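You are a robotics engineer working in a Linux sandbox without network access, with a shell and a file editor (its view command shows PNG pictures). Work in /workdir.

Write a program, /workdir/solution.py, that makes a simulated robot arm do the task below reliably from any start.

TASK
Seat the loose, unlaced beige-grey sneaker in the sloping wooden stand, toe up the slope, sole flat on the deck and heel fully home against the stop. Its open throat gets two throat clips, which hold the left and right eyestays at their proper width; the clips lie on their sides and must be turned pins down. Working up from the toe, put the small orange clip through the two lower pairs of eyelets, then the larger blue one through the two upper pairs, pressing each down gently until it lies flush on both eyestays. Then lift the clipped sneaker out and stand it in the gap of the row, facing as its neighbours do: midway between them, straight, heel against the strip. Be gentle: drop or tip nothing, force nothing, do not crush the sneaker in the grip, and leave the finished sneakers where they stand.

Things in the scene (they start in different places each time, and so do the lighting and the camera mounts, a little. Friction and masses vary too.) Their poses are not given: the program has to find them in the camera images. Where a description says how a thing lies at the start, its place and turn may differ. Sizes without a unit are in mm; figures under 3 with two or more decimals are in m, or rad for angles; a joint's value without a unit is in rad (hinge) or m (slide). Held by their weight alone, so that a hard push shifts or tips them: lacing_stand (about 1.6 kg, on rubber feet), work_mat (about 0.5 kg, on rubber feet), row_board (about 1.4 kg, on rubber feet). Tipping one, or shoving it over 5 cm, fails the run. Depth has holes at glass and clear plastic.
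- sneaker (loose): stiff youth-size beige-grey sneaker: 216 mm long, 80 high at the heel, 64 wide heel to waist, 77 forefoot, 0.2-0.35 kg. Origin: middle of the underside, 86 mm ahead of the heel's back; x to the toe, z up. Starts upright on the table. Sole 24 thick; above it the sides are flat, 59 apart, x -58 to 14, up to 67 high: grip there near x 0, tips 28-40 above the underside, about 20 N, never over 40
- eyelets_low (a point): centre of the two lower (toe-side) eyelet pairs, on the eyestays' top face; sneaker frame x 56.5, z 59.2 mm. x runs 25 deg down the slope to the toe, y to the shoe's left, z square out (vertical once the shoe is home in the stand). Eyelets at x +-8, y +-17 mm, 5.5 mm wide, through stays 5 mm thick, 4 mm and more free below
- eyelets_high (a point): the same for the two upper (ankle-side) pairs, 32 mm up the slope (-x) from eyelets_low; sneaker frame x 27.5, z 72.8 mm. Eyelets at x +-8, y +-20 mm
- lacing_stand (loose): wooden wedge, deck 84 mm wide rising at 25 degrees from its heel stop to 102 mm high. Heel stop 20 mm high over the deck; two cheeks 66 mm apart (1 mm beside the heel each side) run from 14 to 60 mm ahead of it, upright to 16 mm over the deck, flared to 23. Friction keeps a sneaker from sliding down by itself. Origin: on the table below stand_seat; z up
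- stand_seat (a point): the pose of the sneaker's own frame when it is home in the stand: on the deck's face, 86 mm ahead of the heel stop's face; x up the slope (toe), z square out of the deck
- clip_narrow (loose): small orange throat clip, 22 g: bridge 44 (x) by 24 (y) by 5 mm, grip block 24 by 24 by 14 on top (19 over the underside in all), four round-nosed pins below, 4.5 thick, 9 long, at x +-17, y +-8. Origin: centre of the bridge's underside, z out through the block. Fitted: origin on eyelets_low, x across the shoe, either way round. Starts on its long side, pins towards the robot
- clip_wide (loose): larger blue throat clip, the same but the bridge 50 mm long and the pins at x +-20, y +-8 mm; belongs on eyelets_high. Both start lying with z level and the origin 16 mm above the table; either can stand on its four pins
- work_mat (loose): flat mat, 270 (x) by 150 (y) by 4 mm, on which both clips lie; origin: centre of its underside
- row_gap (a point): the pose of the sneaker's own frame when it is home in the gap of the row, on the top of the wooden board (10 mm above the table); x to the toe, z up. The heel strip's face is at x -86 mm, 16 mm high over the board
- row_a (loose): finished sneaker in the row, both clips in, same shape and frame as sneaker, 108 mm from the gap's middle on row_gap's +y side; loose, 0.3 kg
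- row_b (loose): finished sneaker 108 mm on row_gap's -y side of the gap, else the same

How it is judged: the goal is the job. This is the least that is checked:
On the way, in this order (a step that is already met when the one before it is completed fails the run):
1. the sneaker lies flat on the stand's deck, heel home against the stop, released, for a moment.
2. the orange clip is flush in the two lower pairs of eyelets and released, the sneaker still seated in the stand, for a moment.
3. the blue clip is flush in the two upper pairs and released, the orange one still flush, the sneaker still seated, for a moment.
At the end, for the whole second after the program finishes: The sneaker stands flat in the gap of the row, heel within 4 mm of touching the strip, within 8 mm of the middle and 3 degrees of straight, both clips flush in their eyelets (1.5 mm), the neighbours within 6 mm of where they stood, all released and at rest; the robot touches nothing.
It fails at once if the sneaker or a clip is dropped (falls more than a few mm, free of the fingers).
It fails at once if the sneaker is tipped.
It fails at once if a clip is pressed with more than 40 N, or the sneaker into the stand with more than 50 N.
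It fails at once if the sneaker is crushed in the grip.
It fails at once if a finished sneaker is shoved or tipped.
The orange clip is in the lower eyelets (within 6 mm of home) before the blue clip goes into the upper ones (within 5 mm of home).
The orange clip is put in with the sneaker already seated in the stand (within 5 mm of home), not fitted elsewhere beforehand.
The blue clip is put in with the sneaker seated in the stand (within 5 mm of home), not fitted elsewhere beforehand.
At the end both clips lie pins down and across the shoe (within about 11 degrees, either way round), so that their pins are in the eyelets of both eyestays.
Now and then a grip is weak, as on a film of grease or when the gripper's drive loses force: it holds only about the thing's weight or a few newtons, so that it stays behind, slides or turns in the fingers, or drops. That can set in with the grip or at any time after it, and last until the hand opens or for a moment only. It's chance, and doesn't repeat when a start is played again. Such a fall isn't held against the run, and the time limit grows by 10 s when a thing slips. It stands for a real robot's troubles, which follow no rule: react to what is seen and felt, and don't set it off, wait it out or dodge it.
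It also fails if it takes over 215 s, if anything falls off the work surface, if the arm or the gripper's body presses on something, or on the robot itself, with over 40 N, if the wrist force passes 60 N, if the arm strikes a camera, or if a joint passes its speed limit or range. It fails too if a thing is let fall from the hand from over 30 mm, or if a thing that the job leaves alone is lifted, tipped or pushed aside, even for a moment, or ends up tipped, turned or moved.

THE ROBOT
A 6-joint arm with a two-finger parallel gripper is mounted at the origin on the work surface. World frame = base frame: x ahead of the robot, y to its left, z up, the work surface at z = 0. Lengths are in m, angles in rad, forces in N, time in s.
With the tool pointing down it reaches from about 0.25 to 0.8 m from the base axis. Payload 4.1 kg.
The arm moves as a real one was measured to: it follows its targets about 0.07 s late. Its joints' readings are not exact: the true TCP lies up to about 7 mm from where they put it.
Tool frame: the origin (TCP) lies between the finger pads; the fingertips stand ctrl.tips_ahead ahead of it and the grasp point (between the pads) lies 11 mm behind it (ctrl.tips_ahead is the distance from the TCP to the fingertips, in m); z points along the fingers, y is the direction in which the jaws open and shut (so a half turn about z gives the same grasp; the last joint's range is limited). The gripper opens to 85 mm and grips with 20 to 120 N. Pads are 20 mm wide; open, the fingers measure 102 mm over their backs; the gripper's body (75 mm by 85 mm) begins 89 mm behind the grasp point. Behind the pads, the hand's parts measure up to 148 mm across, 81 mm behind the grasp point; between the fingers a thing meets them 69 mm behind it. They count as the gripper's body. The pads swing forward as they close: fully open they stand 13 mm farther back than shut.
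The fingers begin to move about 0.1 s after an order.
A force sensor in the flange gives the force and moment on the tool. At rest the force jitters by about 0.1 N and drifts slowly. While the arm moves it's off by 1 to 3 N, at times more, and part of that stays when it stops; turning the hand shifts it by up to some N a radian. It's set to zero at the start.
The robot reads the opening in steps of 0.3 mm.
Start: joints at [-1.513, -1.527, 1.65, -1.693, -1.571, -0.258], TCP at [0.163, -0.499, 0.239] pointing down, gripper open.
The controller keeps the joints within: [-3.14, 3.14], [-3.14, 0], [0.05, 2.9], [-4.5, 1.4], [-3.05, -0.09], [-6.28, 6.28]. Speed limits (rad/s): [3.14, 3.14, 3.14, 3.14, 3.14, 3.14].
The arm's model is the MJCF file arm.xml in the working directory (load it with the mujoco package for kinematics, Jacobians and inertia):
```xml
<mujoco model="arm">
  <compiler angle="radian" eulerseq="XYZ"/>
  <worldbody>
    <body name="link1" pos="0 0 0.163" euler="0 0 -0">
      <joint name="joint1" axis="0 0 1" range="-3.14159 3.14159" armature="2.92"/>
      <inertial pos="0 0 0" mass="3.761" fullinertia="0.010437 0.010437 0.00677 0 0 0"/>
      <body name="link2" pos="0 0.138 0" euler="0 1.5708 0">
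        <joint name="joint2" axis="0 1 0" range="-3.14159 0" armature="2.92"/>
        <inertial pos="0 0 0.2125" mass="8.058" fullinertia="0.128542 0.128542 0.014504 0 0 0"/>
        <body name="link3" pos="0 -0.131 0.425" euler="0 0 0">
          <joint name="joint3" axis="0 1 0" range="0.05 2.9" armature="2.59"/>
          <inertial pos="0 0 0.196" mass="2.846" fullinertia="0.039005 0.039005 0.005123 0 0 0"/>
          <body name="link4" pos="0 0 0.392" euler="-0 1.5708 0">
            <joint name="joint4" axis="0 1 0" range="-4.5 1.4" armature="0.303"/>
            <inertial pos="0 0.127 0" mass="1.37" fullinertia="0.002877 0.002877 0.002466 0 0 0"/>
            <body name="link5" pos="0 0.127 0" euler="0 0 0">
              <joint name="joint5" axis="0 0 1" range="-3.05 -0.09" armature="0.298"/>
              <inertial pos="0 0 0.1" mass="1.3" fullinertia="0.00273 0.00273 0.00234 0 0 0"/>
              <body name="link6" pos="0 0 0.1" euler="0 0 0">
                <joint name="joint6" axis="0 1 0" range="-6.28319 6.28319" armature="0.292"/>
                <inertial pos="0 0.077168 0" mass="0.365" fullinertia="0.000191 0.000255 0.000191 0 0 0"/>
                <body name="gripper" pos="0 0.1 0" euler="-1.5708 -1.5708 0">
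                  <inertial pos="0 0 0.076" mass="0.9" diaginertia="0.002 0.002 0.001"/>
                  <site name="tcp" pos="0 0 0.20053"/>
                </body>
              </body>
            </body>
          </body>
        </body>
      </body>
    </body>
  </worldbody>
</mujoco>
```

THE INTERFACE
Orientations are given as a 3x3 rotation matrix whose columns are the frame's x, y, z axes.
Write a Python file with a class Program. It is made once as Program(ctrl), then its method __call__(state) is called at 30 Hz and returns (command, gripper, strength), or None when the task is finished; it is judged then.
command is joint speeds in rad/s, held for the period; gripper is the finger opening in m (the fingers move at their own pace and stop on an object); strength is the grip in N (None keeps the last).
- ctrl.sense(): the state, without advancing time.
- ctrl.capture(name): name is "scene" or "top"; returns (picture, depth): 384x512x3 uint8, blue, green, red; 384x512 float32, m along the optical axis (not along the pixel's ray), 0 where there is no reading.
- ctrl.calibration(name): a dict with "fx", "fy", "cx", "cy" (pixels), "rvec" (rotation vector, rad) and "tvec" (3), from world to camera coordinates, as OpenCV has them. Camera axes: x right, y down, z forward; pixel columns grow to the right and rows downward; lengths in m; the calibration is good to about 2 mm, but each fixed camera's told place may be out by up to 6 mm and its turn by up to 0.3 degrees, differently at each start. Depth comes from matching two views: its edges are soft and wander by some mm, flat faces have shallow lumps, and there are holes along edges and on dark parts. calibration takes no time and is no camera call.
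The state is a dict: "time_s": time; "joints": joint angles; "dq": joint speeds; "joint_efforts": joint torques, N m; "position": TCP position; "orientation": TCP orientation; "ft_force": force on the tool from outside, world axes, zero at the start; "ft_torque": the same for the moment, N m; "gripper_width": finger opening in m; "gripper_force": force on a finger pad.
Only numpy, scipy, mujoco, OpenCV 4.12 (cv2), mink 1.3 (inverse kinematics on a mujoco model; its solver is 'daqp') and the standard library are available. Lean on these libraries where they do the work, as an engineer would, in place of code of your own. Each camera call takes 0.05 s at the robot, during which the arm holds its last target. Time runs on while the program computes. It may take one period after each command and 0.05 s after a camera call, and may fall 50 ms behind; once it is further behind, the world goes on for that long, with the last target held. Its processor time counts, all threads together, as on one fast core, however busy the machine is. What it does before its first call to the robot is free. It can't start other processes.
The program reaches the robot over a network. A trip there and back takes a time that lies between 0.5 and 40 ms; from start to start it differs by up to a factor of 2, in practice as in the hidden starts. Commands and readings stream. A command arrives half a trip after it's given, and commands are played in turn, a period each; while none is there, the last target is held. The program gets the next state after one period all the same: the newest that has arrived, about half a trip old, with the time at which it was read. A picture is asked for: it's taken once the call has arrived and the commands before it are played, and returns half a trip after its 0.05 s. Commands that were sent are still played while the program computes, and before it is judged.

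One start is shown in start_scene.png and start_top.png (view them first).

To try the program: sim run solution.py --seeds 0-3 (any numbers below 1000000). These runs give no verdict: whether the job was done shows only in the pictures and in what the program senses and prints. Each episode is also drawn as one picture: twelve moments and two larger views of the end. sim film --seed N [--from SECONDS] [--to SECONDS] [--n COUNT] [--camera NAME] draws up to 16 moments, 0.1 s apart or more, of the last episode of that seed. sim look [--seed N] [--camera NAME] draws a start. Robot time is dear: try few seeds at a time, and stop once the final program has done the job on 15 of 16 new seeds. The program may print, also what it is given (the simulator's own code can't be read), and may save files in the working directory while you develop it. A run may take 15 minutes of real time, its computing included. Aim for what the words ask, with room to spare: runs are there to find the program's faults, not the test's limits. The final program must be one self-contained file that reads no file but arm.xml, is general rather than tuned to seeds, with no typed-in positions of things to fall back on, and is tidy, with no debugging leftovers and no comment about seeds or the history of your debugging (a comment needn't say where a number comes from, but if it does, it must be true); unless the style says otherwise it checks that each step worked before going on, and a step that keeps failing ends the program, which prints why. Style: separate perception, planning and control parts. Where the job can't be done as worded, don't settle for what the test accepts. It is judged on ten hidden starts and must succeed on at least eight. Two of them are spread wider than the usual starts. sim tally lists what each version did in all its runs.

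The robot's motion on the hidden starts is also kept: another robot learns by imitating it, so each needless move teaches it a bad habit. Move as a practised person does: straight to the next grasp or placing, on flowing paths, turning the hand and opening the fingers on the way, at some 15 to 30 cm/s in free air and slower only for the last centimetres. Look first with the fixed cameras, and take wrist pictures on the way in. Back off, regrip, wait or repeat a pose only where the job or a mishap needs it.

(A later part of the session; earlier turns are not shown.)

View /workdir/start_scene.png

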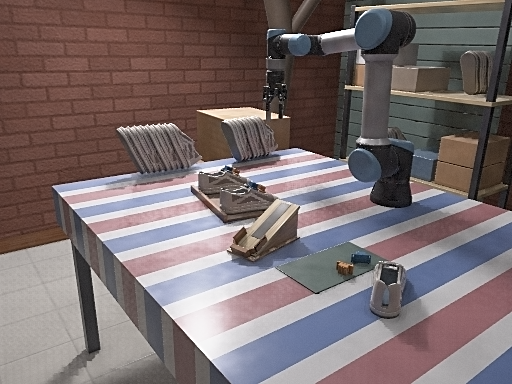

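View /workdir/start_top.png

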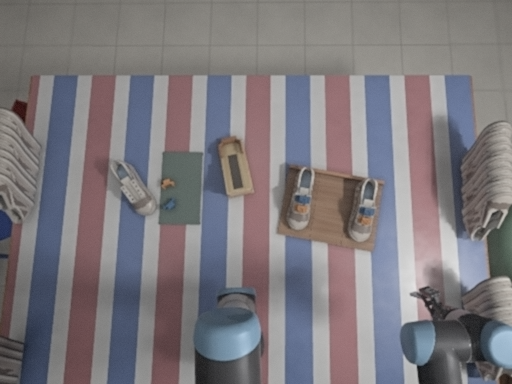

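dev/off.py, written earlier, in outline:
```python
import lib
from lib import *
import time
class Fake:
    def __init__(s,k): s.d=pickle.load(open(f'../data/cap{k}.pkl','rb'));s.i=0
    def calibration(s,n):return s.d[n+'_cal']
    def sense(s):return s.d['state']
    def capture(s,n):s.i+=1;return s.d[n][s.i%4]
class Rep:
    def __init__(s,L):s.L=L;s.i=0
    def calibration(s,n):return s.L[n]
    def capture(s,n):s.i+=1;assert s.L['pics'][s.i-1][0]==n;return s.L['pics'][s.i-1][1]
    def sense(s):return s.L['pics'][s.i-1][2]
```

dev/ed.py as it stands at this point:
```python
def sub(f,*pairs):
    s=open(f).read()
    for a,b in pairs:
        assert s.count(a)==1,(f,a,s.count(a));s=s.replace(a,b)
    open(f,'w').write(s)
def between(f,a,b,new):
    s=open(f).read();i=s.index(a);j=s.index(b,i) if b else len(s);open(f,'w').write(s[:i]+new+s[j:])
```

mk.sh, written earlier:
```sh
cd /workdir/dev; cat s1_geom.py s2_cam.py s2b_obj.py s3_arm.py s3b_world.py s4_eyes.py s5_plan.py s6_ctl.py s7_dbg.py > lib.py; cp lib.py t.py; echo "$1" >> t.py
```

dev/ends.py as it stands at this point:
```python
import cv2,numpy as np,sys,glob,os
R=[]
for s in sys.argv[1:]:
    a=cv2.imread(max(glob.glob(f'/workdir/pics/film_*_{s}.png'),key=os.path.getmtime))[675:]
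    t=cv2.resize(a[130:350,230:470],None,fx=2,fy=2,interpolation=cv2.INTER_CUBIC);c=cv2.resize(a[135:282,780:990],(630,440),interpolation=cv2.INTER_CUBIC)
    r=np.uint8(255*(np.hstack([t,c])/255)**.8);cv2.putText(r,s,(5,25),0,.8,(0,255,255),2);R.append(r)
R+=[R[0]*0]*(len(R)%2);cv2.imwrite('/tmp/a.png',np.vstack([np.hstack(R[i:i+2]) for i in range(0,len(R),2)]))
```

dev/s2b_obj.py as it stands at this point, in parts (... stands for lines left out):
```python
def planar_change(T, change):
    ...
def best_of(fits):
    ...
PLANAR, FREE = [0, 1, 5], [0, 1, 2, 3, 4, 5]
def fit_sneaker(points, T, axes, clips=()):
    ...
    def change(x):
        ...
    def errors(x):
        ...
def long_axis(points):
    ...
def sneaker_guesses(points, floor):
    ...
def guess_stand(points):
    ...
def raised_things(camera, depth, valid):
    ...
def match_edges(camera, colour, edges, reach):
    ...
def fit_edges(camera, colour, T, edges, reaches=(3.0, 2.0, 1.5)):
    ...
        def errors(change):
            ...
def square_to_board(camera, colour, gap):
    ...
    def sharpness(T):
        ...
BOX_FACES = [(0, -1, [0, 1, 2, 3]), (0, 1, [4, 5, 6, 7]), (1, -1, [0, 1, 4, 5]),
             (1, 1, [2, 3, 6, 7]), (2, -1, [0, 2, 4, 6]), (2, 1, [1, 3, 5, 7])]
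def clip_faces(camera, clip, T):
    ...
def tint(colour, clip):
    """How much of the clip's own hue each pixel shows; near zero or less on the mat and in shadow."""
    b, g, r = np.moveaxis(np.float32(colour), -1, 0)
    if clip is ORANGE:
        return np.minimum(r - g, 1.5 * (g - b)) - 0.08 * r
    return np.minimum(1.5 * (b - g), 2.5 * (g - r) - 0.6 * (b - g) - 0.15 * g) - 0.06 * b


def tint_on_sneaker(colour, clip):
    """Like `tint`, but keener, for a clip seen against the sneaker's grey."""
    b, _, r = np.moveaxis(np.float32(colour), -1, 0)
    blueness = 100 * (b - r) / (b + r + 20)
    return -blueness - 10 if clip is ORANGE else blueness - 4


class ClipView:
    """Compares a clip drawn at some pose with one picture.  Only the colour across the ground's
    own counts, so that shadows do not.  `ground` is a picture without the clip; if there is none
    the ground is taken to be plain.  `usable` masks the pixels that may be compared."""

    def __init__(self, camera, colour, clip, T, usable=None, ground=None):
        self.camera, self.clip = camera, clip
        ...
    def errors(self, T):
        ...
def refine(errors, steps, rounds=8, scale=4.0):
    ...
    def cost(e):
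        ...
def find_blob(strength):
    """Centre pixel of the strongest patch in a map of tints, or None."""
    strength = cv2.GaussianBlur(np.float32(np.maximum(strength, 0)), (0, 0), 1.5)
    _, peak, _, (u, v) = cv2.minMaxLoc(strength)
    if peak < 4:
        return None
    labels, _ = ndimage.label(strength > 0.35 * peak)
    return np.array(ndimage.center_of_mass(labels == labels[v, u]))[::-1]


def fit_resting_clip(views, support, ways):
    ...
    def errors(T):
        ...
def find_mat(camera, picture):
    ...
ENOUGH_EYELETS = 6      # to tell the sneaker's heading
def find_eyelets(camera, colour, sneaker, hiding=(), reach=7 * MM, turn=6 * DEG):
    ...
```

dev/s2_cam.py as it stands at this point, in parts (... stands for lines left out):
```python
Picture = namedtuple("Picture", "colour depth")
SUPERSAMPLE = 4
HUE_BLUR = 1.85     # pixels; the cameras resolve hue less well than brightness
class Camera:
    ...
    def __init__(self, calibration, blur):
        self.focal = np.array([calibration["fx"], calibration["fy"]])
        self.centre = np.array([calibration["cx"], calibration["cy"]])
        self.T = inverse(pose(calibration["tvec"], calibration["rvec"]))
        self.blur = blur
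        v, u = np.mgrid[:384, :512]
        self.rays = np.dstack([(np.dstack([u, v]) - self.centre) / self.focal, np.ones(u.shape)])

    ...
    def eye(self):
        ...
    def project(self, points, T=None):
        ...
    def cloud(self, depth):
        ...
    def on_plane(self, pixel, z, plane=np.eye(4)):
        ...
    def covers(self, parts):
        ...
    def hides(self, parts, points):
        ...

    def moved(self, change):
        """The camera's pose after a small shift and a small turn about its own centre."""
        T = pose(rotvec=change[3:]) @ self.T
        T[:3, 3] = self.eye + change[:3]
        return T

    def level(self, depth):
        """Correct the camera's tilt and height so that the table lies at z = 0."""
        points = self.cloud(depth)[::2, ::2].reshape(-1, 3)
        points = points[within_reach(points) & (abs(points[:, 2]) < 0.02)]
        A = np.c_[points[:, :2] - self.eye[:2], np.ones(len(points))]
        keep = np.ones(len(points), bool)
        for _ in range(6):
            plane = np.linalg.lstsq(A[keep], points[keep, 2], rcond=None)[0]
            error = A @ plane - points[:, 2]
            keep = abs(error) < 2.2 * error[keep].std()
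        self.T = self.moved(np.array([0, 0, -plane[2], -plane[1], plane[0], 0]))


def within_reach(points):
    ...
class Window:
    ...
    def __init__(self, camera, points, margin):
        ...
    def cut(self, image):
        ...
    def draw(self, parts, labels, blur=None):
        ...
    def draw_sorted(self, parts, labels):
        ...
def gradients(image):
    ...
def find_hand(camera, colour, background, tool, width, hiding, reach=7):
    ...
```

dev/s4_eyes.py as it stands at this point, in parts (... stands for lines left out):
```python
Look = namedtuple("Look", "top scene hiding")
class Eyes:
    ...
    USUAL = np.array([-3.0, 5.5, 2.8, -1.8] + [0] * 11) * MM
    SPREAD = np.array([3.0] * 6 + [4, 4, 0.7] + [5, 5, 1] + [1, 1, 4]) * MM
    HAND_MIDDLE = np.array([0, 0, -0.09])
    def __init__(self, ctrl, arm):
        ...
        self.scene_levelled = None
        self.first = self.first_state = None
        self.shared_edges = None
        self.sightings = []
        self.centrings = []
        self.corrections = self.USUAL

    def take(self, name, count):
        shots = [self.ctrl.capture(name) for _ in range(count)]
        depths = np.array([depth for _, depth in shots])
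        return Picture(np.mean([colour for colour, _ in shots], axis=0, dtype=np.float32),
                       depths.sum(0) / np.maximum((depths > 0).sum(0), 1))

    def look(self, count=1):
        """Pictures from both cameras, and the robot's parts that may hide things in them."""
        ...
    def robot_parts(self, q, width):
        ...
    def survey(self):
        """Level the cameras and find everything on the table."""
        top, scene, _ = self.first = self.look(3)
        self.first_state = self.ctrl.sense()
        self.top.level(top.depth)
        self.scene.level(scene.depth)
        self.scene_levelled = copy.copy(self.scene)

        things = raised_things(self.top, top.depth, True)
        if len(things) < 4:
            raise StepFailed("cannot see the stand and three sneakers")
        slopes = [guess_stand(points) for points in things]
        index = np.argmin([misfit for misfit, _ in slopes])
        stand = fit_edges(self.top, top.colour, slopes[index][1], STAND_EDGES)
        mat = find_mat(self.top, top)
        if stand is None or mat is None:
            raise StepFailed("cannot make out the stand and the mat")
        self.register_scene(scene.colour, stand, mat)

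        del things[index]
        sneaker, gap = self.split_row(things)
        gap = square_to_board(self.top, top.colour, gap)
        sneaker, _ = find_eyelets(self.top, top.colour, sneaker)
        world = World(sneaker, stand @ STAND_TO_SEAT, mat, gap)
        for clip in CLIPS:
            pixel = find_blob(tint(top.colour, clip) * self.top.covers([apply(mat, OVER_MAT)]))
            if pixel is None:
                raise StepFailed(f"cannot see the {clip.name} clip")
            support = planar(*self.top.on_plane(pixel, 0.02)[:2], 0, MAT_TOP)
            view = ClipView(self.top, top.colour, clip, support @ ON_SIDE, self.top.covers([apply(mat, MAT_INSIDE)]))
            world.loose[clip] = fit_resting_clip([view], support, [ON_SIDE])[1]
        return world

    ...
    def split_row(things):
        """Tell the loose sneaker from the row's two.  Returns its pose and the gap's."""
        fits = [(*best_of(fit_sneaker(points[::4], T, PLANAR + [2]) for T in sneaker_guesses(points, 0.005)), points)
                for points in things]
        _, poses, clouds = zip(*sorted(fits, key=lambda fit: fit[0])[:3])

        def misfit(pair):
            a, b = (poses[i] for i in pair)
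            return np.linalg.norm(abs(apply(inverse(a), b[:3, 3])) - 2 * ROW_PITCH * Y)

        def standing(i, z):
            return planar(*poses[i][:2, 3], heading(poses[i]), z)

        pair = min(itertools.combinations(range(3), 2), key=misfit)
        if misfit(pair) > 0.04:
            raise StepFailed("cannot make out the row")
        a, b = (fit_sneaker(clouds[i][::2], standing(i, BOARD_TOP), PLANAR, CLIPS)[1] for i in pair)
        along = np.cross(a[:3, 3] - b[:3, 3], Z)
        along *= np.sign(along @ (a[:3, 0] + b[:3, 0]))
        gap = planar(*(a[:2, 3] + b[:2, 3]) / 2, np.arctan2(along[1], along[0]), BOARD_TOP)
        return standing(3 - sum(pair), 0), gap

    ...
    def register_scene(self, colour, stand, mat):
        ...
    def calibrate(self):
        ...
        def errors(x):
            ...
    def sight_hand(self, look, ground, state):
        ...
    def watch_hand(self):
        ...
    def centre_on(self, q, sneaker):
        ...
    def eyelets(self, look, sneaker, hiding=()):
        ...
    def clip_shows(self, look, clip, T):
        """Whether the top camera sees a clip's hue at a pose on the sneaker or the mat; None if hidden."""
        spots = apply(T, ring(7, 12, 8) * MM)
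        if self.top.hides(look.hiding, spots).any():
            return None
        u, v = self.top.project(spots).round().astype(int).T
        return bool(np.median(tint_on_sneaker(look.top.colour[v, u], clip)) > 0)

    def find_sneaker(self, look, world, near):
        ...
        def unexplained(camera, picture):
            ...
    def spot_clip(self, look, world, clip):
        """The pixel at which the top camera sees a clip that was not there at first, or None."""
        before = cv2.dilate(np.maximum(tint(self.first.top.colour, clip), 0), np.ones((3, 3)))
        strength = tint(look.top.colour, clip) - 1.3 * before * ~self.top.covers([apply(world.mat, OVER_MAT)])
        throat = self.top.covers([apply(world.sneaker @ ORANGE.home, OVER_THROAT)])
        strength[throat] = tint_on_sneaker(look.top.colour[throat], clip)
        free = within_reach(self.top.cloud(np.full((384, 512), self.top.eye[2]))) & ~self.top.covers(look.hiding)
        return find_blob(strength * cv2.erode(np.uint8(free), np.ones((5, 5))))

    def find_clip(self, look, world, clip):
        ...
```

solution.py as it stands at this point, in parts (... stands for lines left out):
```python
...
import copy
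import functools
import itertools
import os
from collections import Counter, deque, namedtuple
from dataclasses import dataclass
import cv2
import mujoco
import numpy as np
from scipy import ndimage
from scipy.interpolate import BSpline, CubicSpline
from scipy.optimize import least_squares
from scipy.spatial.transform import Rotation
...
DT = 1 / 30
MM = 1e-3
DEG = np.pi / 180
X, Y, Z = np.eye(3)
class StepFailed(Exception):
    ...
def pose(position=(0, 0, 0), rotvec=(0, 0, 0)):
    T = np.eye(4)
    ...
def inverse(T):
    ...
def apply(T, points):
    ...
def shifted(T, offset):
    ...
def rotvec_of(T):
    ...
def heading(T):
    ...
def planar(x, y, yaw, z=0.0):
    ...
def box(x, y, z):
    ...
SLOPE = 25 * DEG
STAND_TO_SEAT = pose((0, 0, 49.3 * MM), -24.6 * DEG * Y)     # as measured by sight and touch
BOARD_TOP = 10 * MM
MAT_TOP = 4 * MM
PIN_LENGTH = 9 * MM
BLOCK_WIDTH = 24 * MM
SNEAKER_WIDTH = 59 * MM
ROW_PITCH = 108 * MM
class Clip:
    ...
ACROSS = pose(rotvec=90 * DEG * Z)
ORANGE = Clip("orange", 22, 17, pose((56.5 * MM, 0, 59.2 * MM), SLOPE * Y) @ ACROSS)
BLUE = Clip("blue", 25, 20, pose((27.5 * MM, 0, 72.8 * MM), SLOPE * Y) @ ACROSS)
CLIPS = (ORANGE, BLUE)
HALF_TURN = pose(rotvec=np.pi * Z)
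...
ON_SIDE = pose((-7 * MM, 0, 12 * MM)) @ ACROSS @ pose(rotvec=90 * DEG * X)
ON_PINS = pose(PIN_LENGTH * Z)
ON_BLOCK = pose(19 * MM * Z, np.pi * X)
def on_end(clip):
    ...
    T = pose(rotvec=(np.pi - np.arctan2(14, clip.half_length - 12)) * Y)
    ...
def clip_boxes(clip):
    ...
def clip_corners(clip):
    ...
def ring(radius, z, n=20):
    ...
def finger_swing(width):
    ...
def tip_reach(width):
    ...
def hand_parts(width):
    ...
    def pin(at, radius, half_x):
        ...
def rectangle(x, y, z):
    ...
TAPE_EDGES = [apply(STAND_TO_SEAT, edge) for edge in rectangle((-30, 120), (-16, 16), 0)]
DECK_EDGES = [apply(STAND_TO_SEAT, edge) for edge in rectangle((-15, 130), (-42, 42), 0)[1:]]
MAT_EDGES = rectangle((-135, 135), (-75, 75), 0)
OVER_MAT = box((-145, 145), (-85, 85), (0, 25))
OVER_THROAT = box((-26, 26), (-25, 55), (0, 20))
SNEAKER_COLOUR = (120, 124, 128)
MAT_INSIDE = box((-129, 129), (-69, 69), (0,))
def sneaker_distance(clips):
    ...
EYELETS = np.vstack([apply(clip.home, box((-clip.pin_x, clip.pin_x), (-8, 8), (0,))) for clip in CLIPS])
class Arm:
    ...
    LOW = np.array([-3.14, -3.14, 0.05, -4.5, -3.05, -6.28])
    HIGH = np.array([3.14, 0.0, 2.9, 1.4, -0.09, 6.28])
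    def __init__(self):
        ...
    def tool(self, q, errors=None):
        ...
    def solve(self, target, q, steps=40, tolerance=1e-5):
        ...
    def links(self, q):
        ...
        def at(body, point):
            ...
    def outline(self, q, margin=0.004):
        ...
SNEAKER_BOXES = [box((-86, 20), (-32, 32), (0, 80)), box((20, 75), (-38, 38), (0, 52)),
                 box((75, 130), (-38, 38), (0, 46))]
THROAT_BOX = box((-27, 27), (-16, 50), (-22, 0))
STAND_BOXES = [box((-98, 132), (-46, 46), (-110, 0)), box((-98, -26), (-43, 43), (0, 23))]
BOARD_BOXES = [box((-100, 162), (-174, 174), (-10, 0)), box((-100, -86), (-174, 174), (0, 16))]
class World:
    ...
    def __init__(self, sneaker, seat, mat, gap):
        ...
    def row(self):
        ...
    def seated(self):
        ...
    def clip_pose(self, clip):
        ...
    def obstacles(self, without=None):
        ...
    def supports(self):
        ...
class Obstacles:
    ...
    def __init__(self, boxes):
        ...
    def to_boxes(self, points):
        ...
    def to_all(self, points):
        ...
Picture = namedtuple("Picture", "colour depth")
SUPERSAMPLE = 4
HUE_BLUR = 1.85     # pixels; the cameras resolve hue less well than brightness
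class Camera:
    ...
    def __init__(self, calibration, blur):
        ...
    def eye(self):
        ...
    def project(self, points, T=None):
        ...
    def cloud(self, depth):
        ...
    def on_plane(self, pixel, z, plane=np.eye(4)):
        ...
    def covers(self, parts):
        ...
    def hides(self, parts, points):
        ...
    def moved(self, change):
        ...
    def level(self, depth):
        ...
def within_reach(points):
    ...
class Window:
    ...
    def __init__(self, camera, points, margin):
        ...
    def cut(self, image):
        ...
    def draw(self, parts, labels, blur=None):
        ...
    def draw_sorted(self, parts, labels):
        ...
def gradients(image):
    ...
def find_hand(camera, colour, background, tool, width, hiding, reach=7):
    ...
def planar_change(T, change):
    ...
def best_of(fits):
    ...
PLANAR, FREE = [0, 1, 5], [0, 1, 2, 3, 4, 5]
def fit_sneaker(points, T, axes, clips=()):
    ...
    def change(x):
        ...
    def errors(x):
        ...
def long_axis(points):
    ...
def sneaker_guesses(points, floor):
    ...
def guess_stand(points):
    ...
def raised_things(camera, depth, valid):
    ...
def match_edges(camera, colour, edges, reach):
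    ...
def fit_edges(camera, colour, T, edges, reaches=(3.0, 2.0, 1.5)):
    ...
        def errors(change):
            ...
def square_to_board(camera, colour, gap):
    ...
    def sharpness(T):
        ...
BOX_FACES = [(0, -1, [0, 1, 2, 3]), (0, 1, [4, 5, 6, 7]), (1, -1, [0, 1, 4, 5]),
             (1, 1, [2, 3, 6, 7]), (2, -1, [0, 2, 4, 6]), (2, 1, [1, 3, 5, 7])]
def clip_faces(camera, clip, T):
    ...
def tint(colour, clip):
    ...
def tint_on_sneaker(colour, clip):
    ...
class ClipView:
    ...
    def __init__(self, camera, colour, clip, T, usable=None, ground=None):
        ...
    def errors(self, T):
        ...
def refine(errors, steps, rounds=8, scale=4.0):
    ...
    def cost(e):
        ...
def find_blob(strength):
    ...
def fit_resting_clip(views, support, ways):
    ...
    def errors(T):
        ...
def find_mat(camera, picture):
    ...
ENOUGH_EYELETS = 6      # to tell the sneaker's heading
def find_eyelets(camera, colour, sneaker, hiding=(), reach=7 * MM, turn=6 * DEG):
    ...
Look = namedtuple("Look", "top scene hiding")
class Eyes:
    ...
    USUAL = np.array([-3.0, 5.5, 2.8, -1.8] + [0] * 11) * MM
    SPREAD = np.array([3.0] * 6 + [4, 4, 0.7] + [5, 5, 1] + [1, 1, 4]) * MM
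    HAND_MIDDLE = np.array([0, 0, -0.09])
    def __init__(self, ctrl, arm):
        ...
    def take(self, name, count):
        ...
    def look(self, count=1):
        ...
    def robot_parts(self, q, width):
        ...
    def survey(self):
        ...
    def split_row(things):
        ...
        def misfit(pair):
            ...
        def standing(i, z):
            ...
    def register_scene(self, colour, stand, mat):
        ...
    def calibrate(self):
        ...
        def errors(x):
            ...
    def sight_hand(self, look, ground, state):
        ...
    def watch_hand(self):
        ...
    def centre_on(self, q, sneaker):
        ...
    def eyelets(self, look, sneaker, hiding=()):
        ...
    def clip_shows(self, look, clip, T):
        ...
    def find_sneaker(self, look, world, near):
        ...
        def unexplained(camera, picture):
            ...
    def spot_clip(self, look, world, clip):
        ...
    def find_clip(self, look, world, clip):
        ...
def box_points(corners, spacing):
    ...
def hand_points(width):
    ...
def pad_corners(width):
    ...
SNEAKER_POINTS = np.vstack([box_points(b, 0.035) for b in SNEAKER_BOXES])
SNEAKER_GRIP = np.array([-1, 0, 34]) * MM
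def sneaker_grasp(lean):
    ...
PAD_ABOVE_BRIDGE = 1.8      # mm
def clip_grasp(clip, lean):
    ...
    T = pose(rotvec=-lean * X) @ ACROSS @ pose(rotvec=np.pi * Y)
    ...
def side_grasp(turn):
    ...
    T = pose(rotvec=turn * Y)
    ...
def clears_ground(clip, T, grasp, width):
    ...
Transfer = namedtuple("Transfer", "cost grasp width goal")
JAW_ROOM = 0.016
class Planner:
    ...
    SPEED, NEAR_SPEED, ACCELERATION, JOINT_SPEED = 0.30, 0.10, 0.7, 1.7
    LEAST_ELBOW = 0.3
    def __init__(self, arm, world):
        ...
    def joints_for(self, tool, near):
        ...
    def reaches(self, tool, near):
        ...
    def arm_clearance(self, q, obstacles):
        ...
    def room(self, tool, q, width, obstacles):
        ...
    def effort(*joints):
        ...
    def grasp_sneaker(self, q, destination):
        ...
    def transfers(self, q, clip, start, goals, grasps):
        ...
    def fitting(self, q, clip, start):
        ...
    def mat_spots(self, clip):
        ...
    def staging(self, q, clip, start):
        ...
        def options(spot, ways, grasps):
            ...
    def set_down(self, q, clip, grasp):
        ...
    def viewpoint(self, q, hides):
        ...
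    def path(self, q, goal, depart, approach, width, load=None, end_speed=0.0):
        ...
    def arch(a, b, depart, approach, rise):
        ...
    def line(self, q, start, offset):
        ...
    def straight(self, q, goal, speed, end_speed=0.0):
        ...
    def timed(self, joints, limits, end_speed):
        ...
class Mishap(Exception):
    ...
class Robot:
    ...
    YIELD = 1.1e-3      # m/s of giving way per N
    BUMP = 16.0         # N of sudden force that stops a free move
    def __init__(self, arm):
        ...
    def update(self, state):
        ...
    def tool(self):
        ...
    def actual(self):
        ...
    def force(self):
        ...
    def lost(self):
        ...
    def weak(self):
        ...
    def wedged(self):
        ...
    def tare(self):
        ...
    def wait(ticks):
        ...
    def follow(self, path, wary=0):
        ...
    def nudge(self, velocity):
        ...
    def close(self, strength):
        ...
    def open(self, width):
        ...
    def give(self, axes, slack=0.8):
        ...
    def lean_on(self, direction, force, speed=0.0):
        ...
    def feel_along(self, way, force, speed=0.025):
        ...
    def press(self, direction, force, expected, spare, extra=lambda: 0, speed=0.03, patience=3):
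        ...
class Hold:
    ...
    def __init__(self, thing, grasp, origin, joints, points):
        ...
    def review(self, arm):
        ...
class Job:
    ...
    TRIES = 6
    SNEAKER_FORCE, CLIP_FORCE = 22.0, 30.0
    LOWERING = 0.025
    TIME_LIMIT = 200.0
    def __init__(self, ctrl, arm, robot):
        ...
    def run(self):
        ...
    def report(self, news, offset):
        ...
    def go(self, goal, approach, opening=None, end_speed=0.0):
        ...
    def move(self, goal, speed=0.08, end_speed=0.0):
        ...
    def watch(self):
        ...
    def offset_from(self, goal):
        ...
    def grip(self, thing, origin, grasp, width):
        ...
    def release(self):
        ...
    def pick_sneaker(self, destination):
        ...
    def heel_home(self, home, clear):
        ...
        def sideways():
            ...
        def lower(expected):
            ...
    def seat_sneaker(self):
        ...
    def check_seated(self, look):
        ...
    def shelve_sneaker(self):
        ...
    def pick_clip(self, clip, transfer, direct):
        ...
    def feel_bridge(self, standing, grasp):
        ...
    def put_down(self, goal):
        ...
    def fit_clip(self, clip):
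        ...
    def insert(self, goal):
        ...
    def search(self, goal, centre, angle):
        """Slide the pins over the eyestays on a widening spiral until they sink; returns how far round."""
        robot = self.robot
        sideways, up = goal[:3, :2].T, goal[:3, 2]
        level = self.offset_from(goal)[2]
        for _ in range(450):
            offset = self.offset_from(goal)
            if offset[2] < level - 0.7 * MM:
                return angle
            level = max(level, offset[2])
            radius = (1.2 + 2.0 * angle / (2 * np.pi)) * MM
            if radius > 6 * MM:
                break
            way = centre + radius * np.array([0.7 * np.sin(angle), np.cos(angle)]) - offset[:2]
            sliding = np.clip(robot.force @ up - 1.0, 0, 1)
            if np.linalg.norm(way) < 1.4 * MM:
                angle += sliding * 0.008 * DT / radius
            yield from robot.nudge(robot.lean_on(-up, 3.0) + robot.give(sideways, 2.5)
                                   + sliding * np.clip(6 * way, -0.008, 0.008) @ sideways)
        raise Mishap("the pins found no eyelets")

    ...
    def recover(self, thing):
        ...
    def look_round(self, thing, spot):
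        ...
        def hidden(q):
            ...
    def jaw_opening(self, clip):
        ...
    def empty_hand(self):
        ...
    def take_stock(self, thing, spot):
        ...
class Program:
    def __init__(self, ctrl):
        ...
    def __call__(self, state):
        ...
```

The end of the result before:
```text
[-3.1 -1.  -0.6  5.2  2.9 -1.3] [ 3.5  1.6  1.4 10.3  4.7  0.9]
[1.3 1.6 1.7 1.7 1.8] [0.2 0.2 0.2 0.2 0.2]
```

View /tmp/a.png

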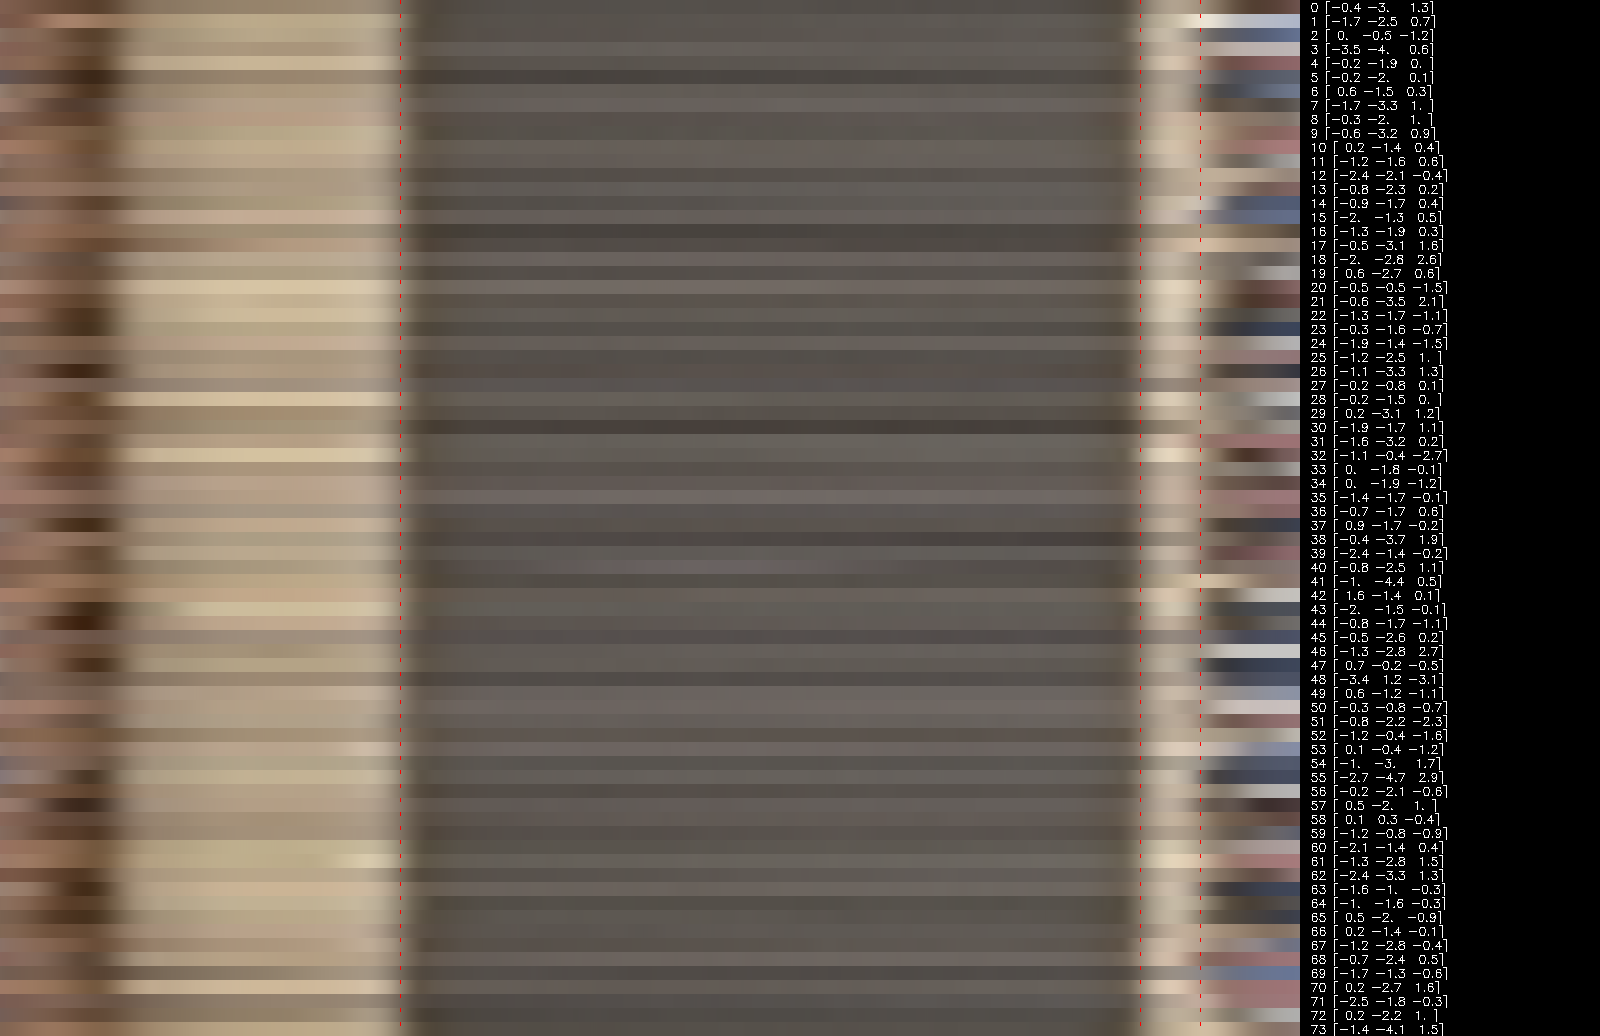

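```bash
cd /workdir/dev; cat > sv2.py <<'E'
from off import *
N=[];lib.note=lambda *a:N.append(a)
rng=np.random.default_rng(0);old=lib.find_eyelets;EY=[]
def fe(c,col,T,*a):
    r=old(c,col,T,*a);EY.append((r[1],rel6(T,r[0])[[0,1,5]]));return r
lib.find_eyelets=fe
rows=[];O=[]
for k in range(73):
    f=Fake(k);e=Eyes(f,Arm());N.clear();w=e.survey();a,n,t=e.shared_edges;res=((e.scene.project(a)-t)*n).sum(1)
    fits=[x[1] for x in N];flag=[]
    if EY[-1][0]==0:flag.append('no eyelets')
    if abs(EY[-1][1]).max()>5.5:flag.append(EY[-1])
    if min(max(x)/min(x) for x in fits)<2 or max(min(x) for x in fits)>120:flag.append(fits)
    if np.median(abs(res))>.3 or len(res)<45:flag.append(('reg',np.median(abs(res)),len(res)))
    for rep in range(2):
        g=rng.uniform(.65,1.35)*rng.uniform(.94,1.06,3);f2=Fake(k)
        for nme in('top','scene'):f2.d[nme]=[(np.uint8((im*g+rng.normal(0,1.5,im.shape)).clip(0,255)),d) for im,d in f2.d[nme]]
        try:
            e2=Eyes(f2,Arm());w2=e2.survey()
            d=np.array([rel6(A,B) for A,B in((w.sneaker,w2.sneaker),(w.seat,w2.seat),(w.gap,w2.gap),(w.mat,w2.mat),(w.loose[ORANGE],w2.loose[ORANGE]),(w.loose[BLUE],w2.loose[BLUE]))])
            d[3,5]=(d[3,5]+90)%180-90;m=np.c_[np.linalg.norm(d[:,:3],axis=1),np.linalg.norm(d[:,3:],axis=1)];O.append(m.ravel())
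            if m[:,0].max()>1.2 or m[:4,1].max()>1 or m[4:,1].max()>5:flag.append((g*100,m.ravel()))
        except StepFailed as x:flag.append((g*100,str(x)))
    if flag:print(k,flag)
    a,b=np.mgrid[.08:.11:.002,-.06:.06:.0002];r=[]
    for dx in(-.1,0):
        uv=np.float32(e.top.project(apply(w.seat,np.dstack([a+dx,b,0*a]))));r.append(cv2.remap(e.first.top.colour,uv[...,0],uv[...,1],cv2.INTER_CUBIC).mean(0))
    rows.append(np.repeat(np.vstack(r)[None],12,0))
print(np.percentile(O,95,axis=0));cv2.imwrite('/tmp/a.png',np.uint8(np.vstack(rows).clip(0,255)))
E
python sv2.py
```

View /tmp/a.png

```text
0 [(array([68.9, 67.9, 69.7]), array([0.2, 0.3, 0.1, 0. , 0. , 0. , 1.4, 0.2, 0.3, 0. , 0.2, 0.3]))]
1 [[[64, 391], [169, 387]], (array([108.8, 117.9, 111.1]), array([0.4, 0.5, 0. , 0. , 0. , 0. , 0.4, 0.2, 0.2, 0.2, 1.4, 0.6]))]
4 [(array([77.6, 85.8, 77.4]), array([  0.3,   0.3,   0.2,   0.1,   0. ,   0. ,   0.5,   0.1,  16.8, 131.2,   0.8,   0.3]))]
6 [(array([136.2, 131.2, 140.9]), array([0.2, 0. , 0. , 0.1, 0. , 0. , 1.7, 0.2, 0. , 0.2, 0.3, 0.1]))]
9 [(array([106.3, 115.8, 109.9]), array([0. , 0. , 0.3, 0. , 0. , 0. , 1.7, 0.2, 0.1, 0.3, 0.4, 0.6]))]
13 [(array([76.7, 74.1, 78. ]), 'cannot make out the stand and the mat')]
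14 [(8, array([-5.9, -0.7,  2.1])), (array([100.2, 100.9,  93.1]), 'cannot make out the stand and the mat')]
15 [(array([129.6, 139.2, 138.1]), array([0.2, 0.1, 0.1, 0. , 0. , 0. , 1.3, 0.1, 0.4, 0.3, 0.7, 0.4]))]
16 [(8, array([-7.9,  0.6,  0.3]))]
18 [(array([98.6, 94.3, 97.2]), 'cannot see the blue clip')]
19 [(array([131.5, 117.7, 131.3]), 'cannot make out the stand and the mat')]
20 [(array([123.7, 124.9, 111.8]), 'cannot make out the stand and the mat')]
21 [('reg', np.float64(0.315216875600043), 57)]
22 [(array([ 94.6, 104.1,  96.1]), 'cannot see the blue clip')]
25 [(8, array([-7.8,  1.4,  0.6]))]
29 [(8, array([-7.3,  0.7,  1.4])), (array([137.9, 130.1, 130.6]), array([0. , 0. , 0.2, 0.2, 0. , 0. , 2.1, 0. , 0.6, 0.5, 0.1, 0.6]))]
30 [(array([121. , 121.2, 132.8]), 'cannot make out the stand and the mat')]
31 [(8, array([-6.8,  1.3, -0.9]))]
32 [(array([ 94.5, 100.2, 100.6]), array([0. , 0. , 0.1, 0.1, 0. , 0. , 1.4, 0.1, 0.4, 1.1, 0.6, 1. ]))]
33 [(array([85.8, 80.2, 87.1]), 'cannot make out the stand and the mat'), (array([76.9, 83.7, 84.9]), array([0.2, 0.1, 0.1, 0.2, 0. , 0. , 1.2, 0.7, 0.2, 0.2, 0.1, 0.2]))]
34 [(array([88.5, 86.3, 91.8]), 'cannot make out the stand and the mat'), (array([87.7, 93.8, 85.4]), 'cannot make out the stand and the mat')]
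35 [('reg', np.float64(0.34709755628788286), 53), (array([64.4, 62.8, 67.9]), 'cannot see the blue clip'), (array([84.7, 78.6, 82.2]), 'cannot make out the stand and the mat')]
36 [(array([68.3, 73.7, 66.7]), 'cannot make out the stand and the mat')]
37 [(array([107.1,  99.1, 104.7]), 'cannot make out the stand and the mat')]
Traceback (most recent call last):
  File "/workdir/dev/sv2.py", line 9, in <module>
    f=Fake(k);e=Eyes(f,Arm());N.clear();w=e.survey();a,n,t=e.shared_edges;res=((e.scene.project(a)-t)*n).sum(1)
                                          ~~~~~~~~^^
  File "/workdir/dev/lib.py", line 824, in survey
    raise StepFailed(f"cannot see the {clip.name} clip")
lib.StepFailed: cannot see the blue clip
```

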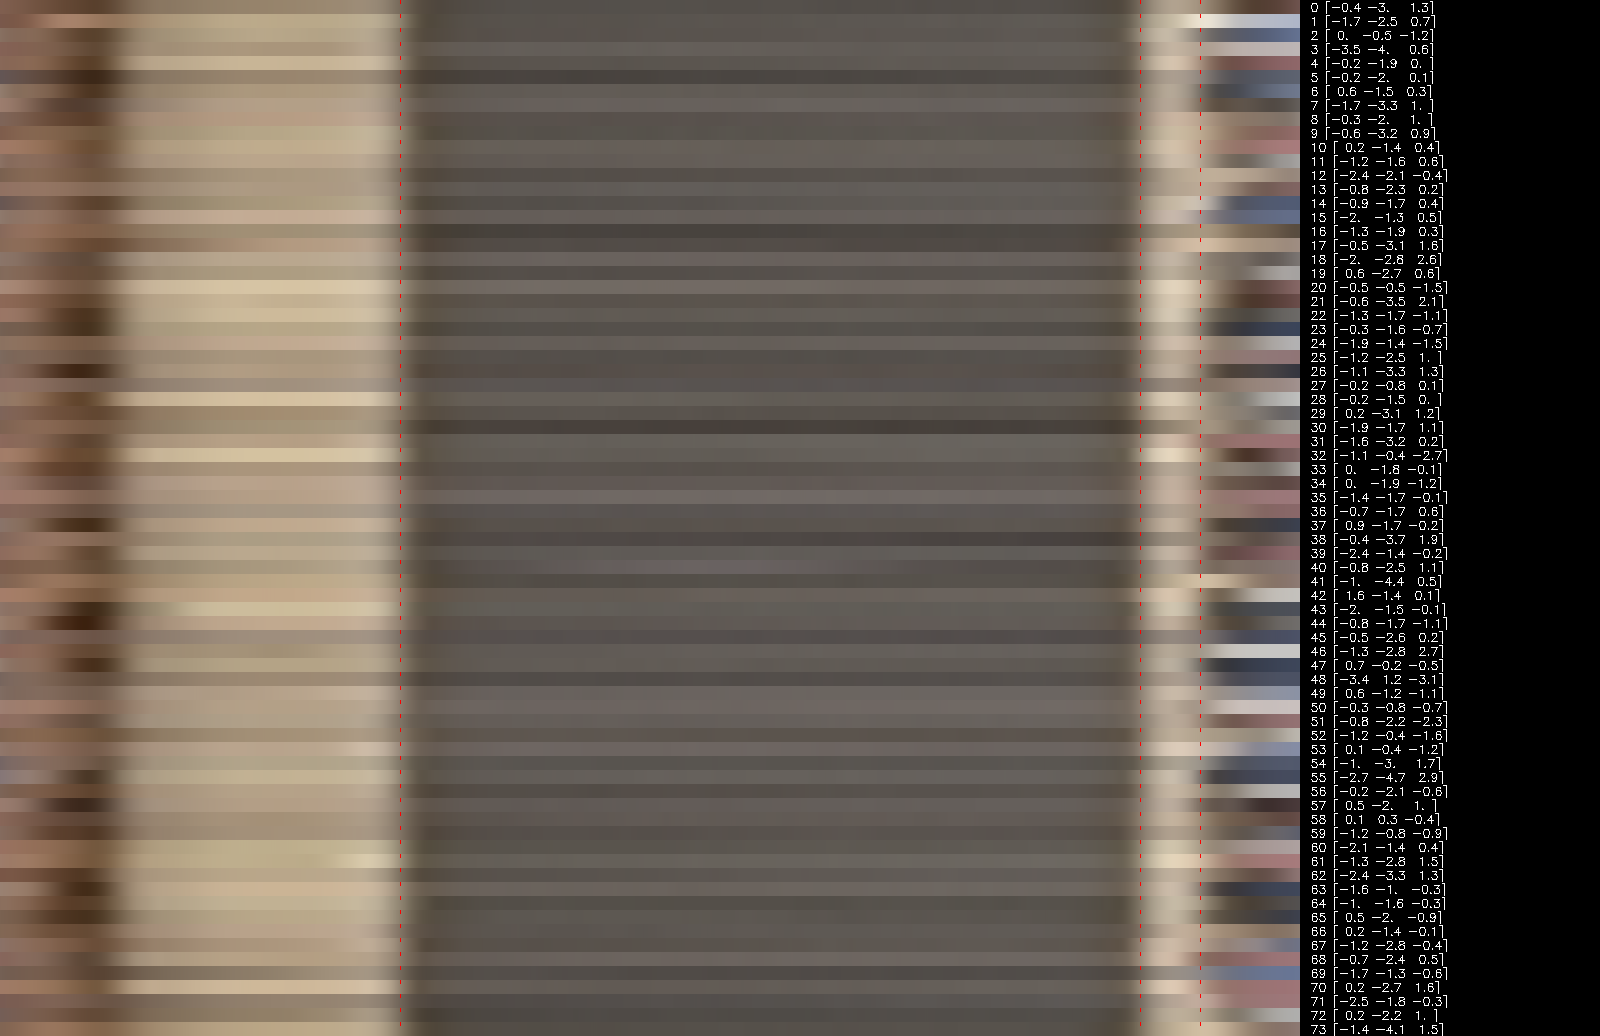

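```bash
cd /workdir/dev; python - <<'E'
from off import *
O=[]
for k in range(73):
    f=Fake(k);e=Eyes(f,Arm());o=[]
    for c,n in((e.top,'top'),(e.scene,'scene')):
        p=e.take(n,1);cl=c.cloud(p.depth);px=p.colour[within_reach(cl)&(abs(cl[...,2])<.02)];lo=px.min(1);w=np.median(px[lo>np.percentile(lo,78)],0);o+=[w[1],100*w[0]/w[1],100*w[2]/w[1]]
    O.append(o)
print(np.percentile(O,[0,5,50,95,100],axis=0),O[40],O[62])
E
python - <<'E'
from ed import *
between('s2b_obj.py',"def tint_on_sneaker","class ClipView",'''def tint_against(colour, clip, ground=SNEAKER_COLOUR):
    """Like `tint`, but keener, for a clip seen against a plain ground of known colour."""
    def blueness(colours):
        b, _, r = np.moveaxis(np.float32(colours), -1, 0)
        return 100 * (b - r) / (b + r + 20)

    return (blueness(colour) - blueness(ground)) * (1 if clip is BLUE else -1) - 5


''')
sub('s2_cam.py',('''        self.blur = blur
''','''        self.blur = blur
        self.gains = np.ones(3, np.float32)
'''),('''    def level(self''','''    def balance(self, picture):
        """Choose colour gains that make the table's lightest parts a standard grey; returns the picture with them."""
        cloud = self.cloud(picture.depth)
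        table = picture.colour[within_reach(cloud) & (abs(cloud[..., 2]) < 0.02)]
        lightness = table.min(1)
        self.gains = 165 / np.median(table[lightness >= np.percentile(lightness, 78)], axis=0)
        return Picture(picture.colour * self.gains, picture.depth)

    def level(self'''))
s=open('s4_eyes.py').read().replace("tint_on_sneaker","tint_against");open('s4_eyes.py','w').write(s)
sub('s4_eyes.py',
('''    def take(self, name, count):
        shots = [self.ctrl.capture(name) for _ in range(count)]''','''    def take(self, name, count):
        gains = (self.top if name == "top" else self.scene).gains
        shots = [self.ctrl.capture(name) for _ in range(count)]'''),
("axis=0, dtype=np.float32),","axis=0, dtype=np.float32) * gains,"),
('''        top, scene, _ = self.first = self.look(3)
        self.first_state = self.ctrl.sense()
''','''        top, scene, hiding = self.look(3)
        self.first_state = self.ctrl.sense()
        top, scene = self.top.balance(top), self.scene.balance(scene)
        self.first = Look(top, scene, hiding)
'''),
("find_eyelets(self.top, top.colour, sneaker)","find_eyelets(self.top, top.colour, sneaker, reach=10 * MM)"),
("find_blob(tint(top.colour, clip) * self.top.covers([apply(mat, OVER_MAT)]))","find_blob(self.tint_on_mat(top, mat, clip))"),
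("        return standing(3 - sum(pair), 0), gap\n",'''        loose = 3 - sum(pair)
        return fit_sneaker(clouds[loose][::2], standing(loose, 0), PLANAR)[1], gap

    def tint_on_mat(self, picture, mat, clip):
        inside = self.top.covers([apply(mat, MAT_INSIDE)])
        return tint_against(picture.colour, clip, np.median(self.first.top.colour[inside], axis=0)) * inside
'''),
('''        throat = self.top.covers''','''        strength = np.maximum(strength, self.tint_on_mat(look.top, world.mat, clip))
        throat = self.top.covers'''))
sub('s2b_obj.py',("if peak < 4:","if peak < 2.5:"))
E
sh mk.sh; sed -i 's/m\[:,0\].max()>1.2/np.delete(m[:,0],3).max()>1.2/' sv2.py; python sv2.py
```

```text
[[148.   98.8 100.  138.  100.9 100.5]
 [152.   99.3 100.3 140.  101.4 100.9]
 [166.  100.6 101.2 205.  102.5 101.9]
 [179.  101.2 102.4 226.  104.3 103.5]
 [180.  102.4 103.  232.  105.4 104.8]] [np.float32(174.0), np.float32(101.72414), np.float32(101.72414), np.float32(226.0), np.float32(101.76991), np.float32(101.32743)] [np.float32(164.0), np.float32(100.60976), np.float32(101.82927), np.float32(203.0), np.float32(101.47783), np.float32(100.49261)]
Traceback (most recent call last):
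  File "/workdir/dev/sv2.py", line 9, in <module>
    f=Fake(k);e=Eyes(f,Arm());N.clear();w=e.survey();a,n,t=e.shared_edges;res=((e.scene.project(a)-t)*n).sum(1)
                                          ~~~~~~~~^^
  File "/workdir/dev/lib.py", line 833, in survey
    sneaker, _ = find_eyelets(self.top, top.colour, sneaker, reach=10 * MM)
                 ~~~~~~~~~~~~^^^^^^^^^^^^^^^^^^^^^^^^^^^^^^^^^^^^^^^^^^^^^^
TypeError: fe() got an unexpected keyword argument 'reach'
```

```bash
cd /workdir/dev; python - <<'E'
from ed import *
sub('s2_cam.py',('''"""Choose colour gains that make the table's lightest parts a standard grey; returns the picture with them."""''','''"""Choose colour gains that make the table's lightest parts neutral; returns the picture with them."""'''),
('''        self.gains = 165 / np.median(table[lightness >= np.percentile(lightness, 78)], axis=0)
''','''        white = table[lightness >= np.percentile(lightness, 78)].mean(0)
        self.gains = white.mean() / white
'''))
E
sh mk.sh; sed -i 's/def fe(c,col,T,\*a):/def fe(c,col,T,*a,**k):/; s/old(c,col,T,\*a)/old(c,col,T,*a,**k)/' sv2.py; python sv2.py
```

```text
1 [[[64, 397], [159, 405]]]
21 [('reg', np.float64(0.33576896773464815), 57)]
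29 [(8, array([-5.5,  0.4,  1.4]))]
32 [(array([97.1, 90.5, 89.4]), array([0.5, 0.4, 0.1, 0. , 0. , 0. , 0.9, 0.3, 0.2, 0.5, 0.3, 5.8]))]
35 [('reg', np.float64(0.3355535717849414), 53)]
37 [(8, array([-13.5,  -3.3,  -0.8])), (array([115.6, 121.1, 122.4]), array([16. ,  0.6,  0.1,  0.1,  0. ,  0. ,  0.1,  0. ,  0.3,  0.3,  0.2,  1.7]))]
39 [[[144, 475], [24, 236]]]
42 [('reg', np.float64(0.3201633175122896), 57)]
44 [('reg', np.float64(0.3862084196733966), 55)]
46 [(8, array([-6.8, -1. ,  1.8]))]
47 [('reg', np.float64(0.3244819334455593), 54)]
50 [('reg', np.float64(0.34963376956504877), 52)]
52 [('reg', np.float64(0.30137676223006205), 51)]
53 [(8, array([-5.8,  1.5,  0.4]))]
57 [('reg', np.float64(0.3528598607389557), 54)]
63 [(array([133.9, 126.9, 122.7]), array([0.4, 0.3, 0.1, 0.3, 0. , 0. , 0.5, 0.1, 1.3, 4.2, 0. , 0.1]))]
67 [[[152, 581], [23, 240]]]
[0.4 0.5 0.3 0.3 0.  0.  1.1 0.4 0.4 1.5 0.6 1.9]
```

```bash
cd /workdir/dev; sed -i 's/reach=10 \* MM/reach=7.5 * MM/' s4_eyes.py; sh mk.sh; cat >> sv2.py <<'E'
print(np.sort([x[1][0] for x in EY[::3]]))
E
python sv2.py | grep -v reg; cat > c40.py <<'E'
from off import *
lib.note=lambda *a:0;tiles=[]
for k in(40,1,39,67,62):
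    f=Fake(k);e=Eyes(f,Arm());w=e.survey()
    for c in CLIPS:
        T=w.loose[c];u=e.top.project(T[:3,3]).astype(int)-15;t=cv2.resize(e.first.top.colour[u[1]:u[1]+30,u[0]:u[0]+30],None,fx=12,fy=12,interpolation=cv2.INTER_CUBIC)*1.5
        for b in clip_boxes(c):cv2.polylines(t,[cv2.convexHull(np.int32((e.top.project(apply(T,b))-u+.5)*12))],True,(255,255,255))
        tiles.append(t);print(k,c.name,e.tint_on_mat(e.first.top,w.mat,c).max())
cv2.imwrite('/tmp/a.png',np.uint8(np.vstack([np.hstack(tiles[::2]),np.hstack(tiles[1::2])]).clip(0,255)))
E
python c40.py
```

View /tmp/a.png

```text
1 [[[64, 397], [159, 405]]]
29 [(8, array([-5.6,  0.4,  1.5]))]
32 [(array([97.1, 90.5, 89.4]), array([0.1, 0.1, 0.1, 0. , 0. , 0. , 0.9, 0.3, 0.2, 0.5, 0.3, 5.8]))]
39 [[[144, 475], [24, 236]]]
46 [(8, array([-6.8, -0.8,  1.7]))]
53 [(8, array([-5.8,  1.9,  0.1]))]
63 [(array([133.9, 126.9, 122.7]), array([0. , 0. , 0.1, 0.3, 0. , 0. , 0.5, 0.1, 1.3, 4.2, 0. , 0.1]))]
67 [[[152, 581], [23, 240]]]
[0.4 0.4 0.3 0.3 0.  0.  1.1 0.4 0.4 1.5 0.6 1.9]
[-6.8 -5.8 -5.6 -4.  -3.9 -3.8 -3.7 -3.6 -3.2 -2.8 -2.6 -2.3 -1.7 -1.5 -1.3 -1.3 -1.2 -0.8 -0.8 -0.7 -0.7 -0.7 -0.5 -0.5 -0.2 -0.2 -0.1  0.   0.2  0.3  0.4  0.4  0.5  0.7  0.7  0.7  0.8  0.8  0.8
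  0.8  0.9  1.   1.1  1.1  1.1  1.1  1.2  1.3  1.4  1.5  1.6  1.6  1.7  1.7  1.8  1.8  1.8  1.9  2.   2.   2.3  2.3  2.3  2.4  2.4  2.4  2.6  2.6  2.8  3.   3.1  3.4  4.9]
40 orange 20.606358
40 blue 6.806116
1 orange 24.495504
1 blue 14.810287
39 orange 26.421745
39 blue 22.655952
67 orange 30.165306
67 blue 16.965384
62 orange 16.478088
62 blue 18.536339
```

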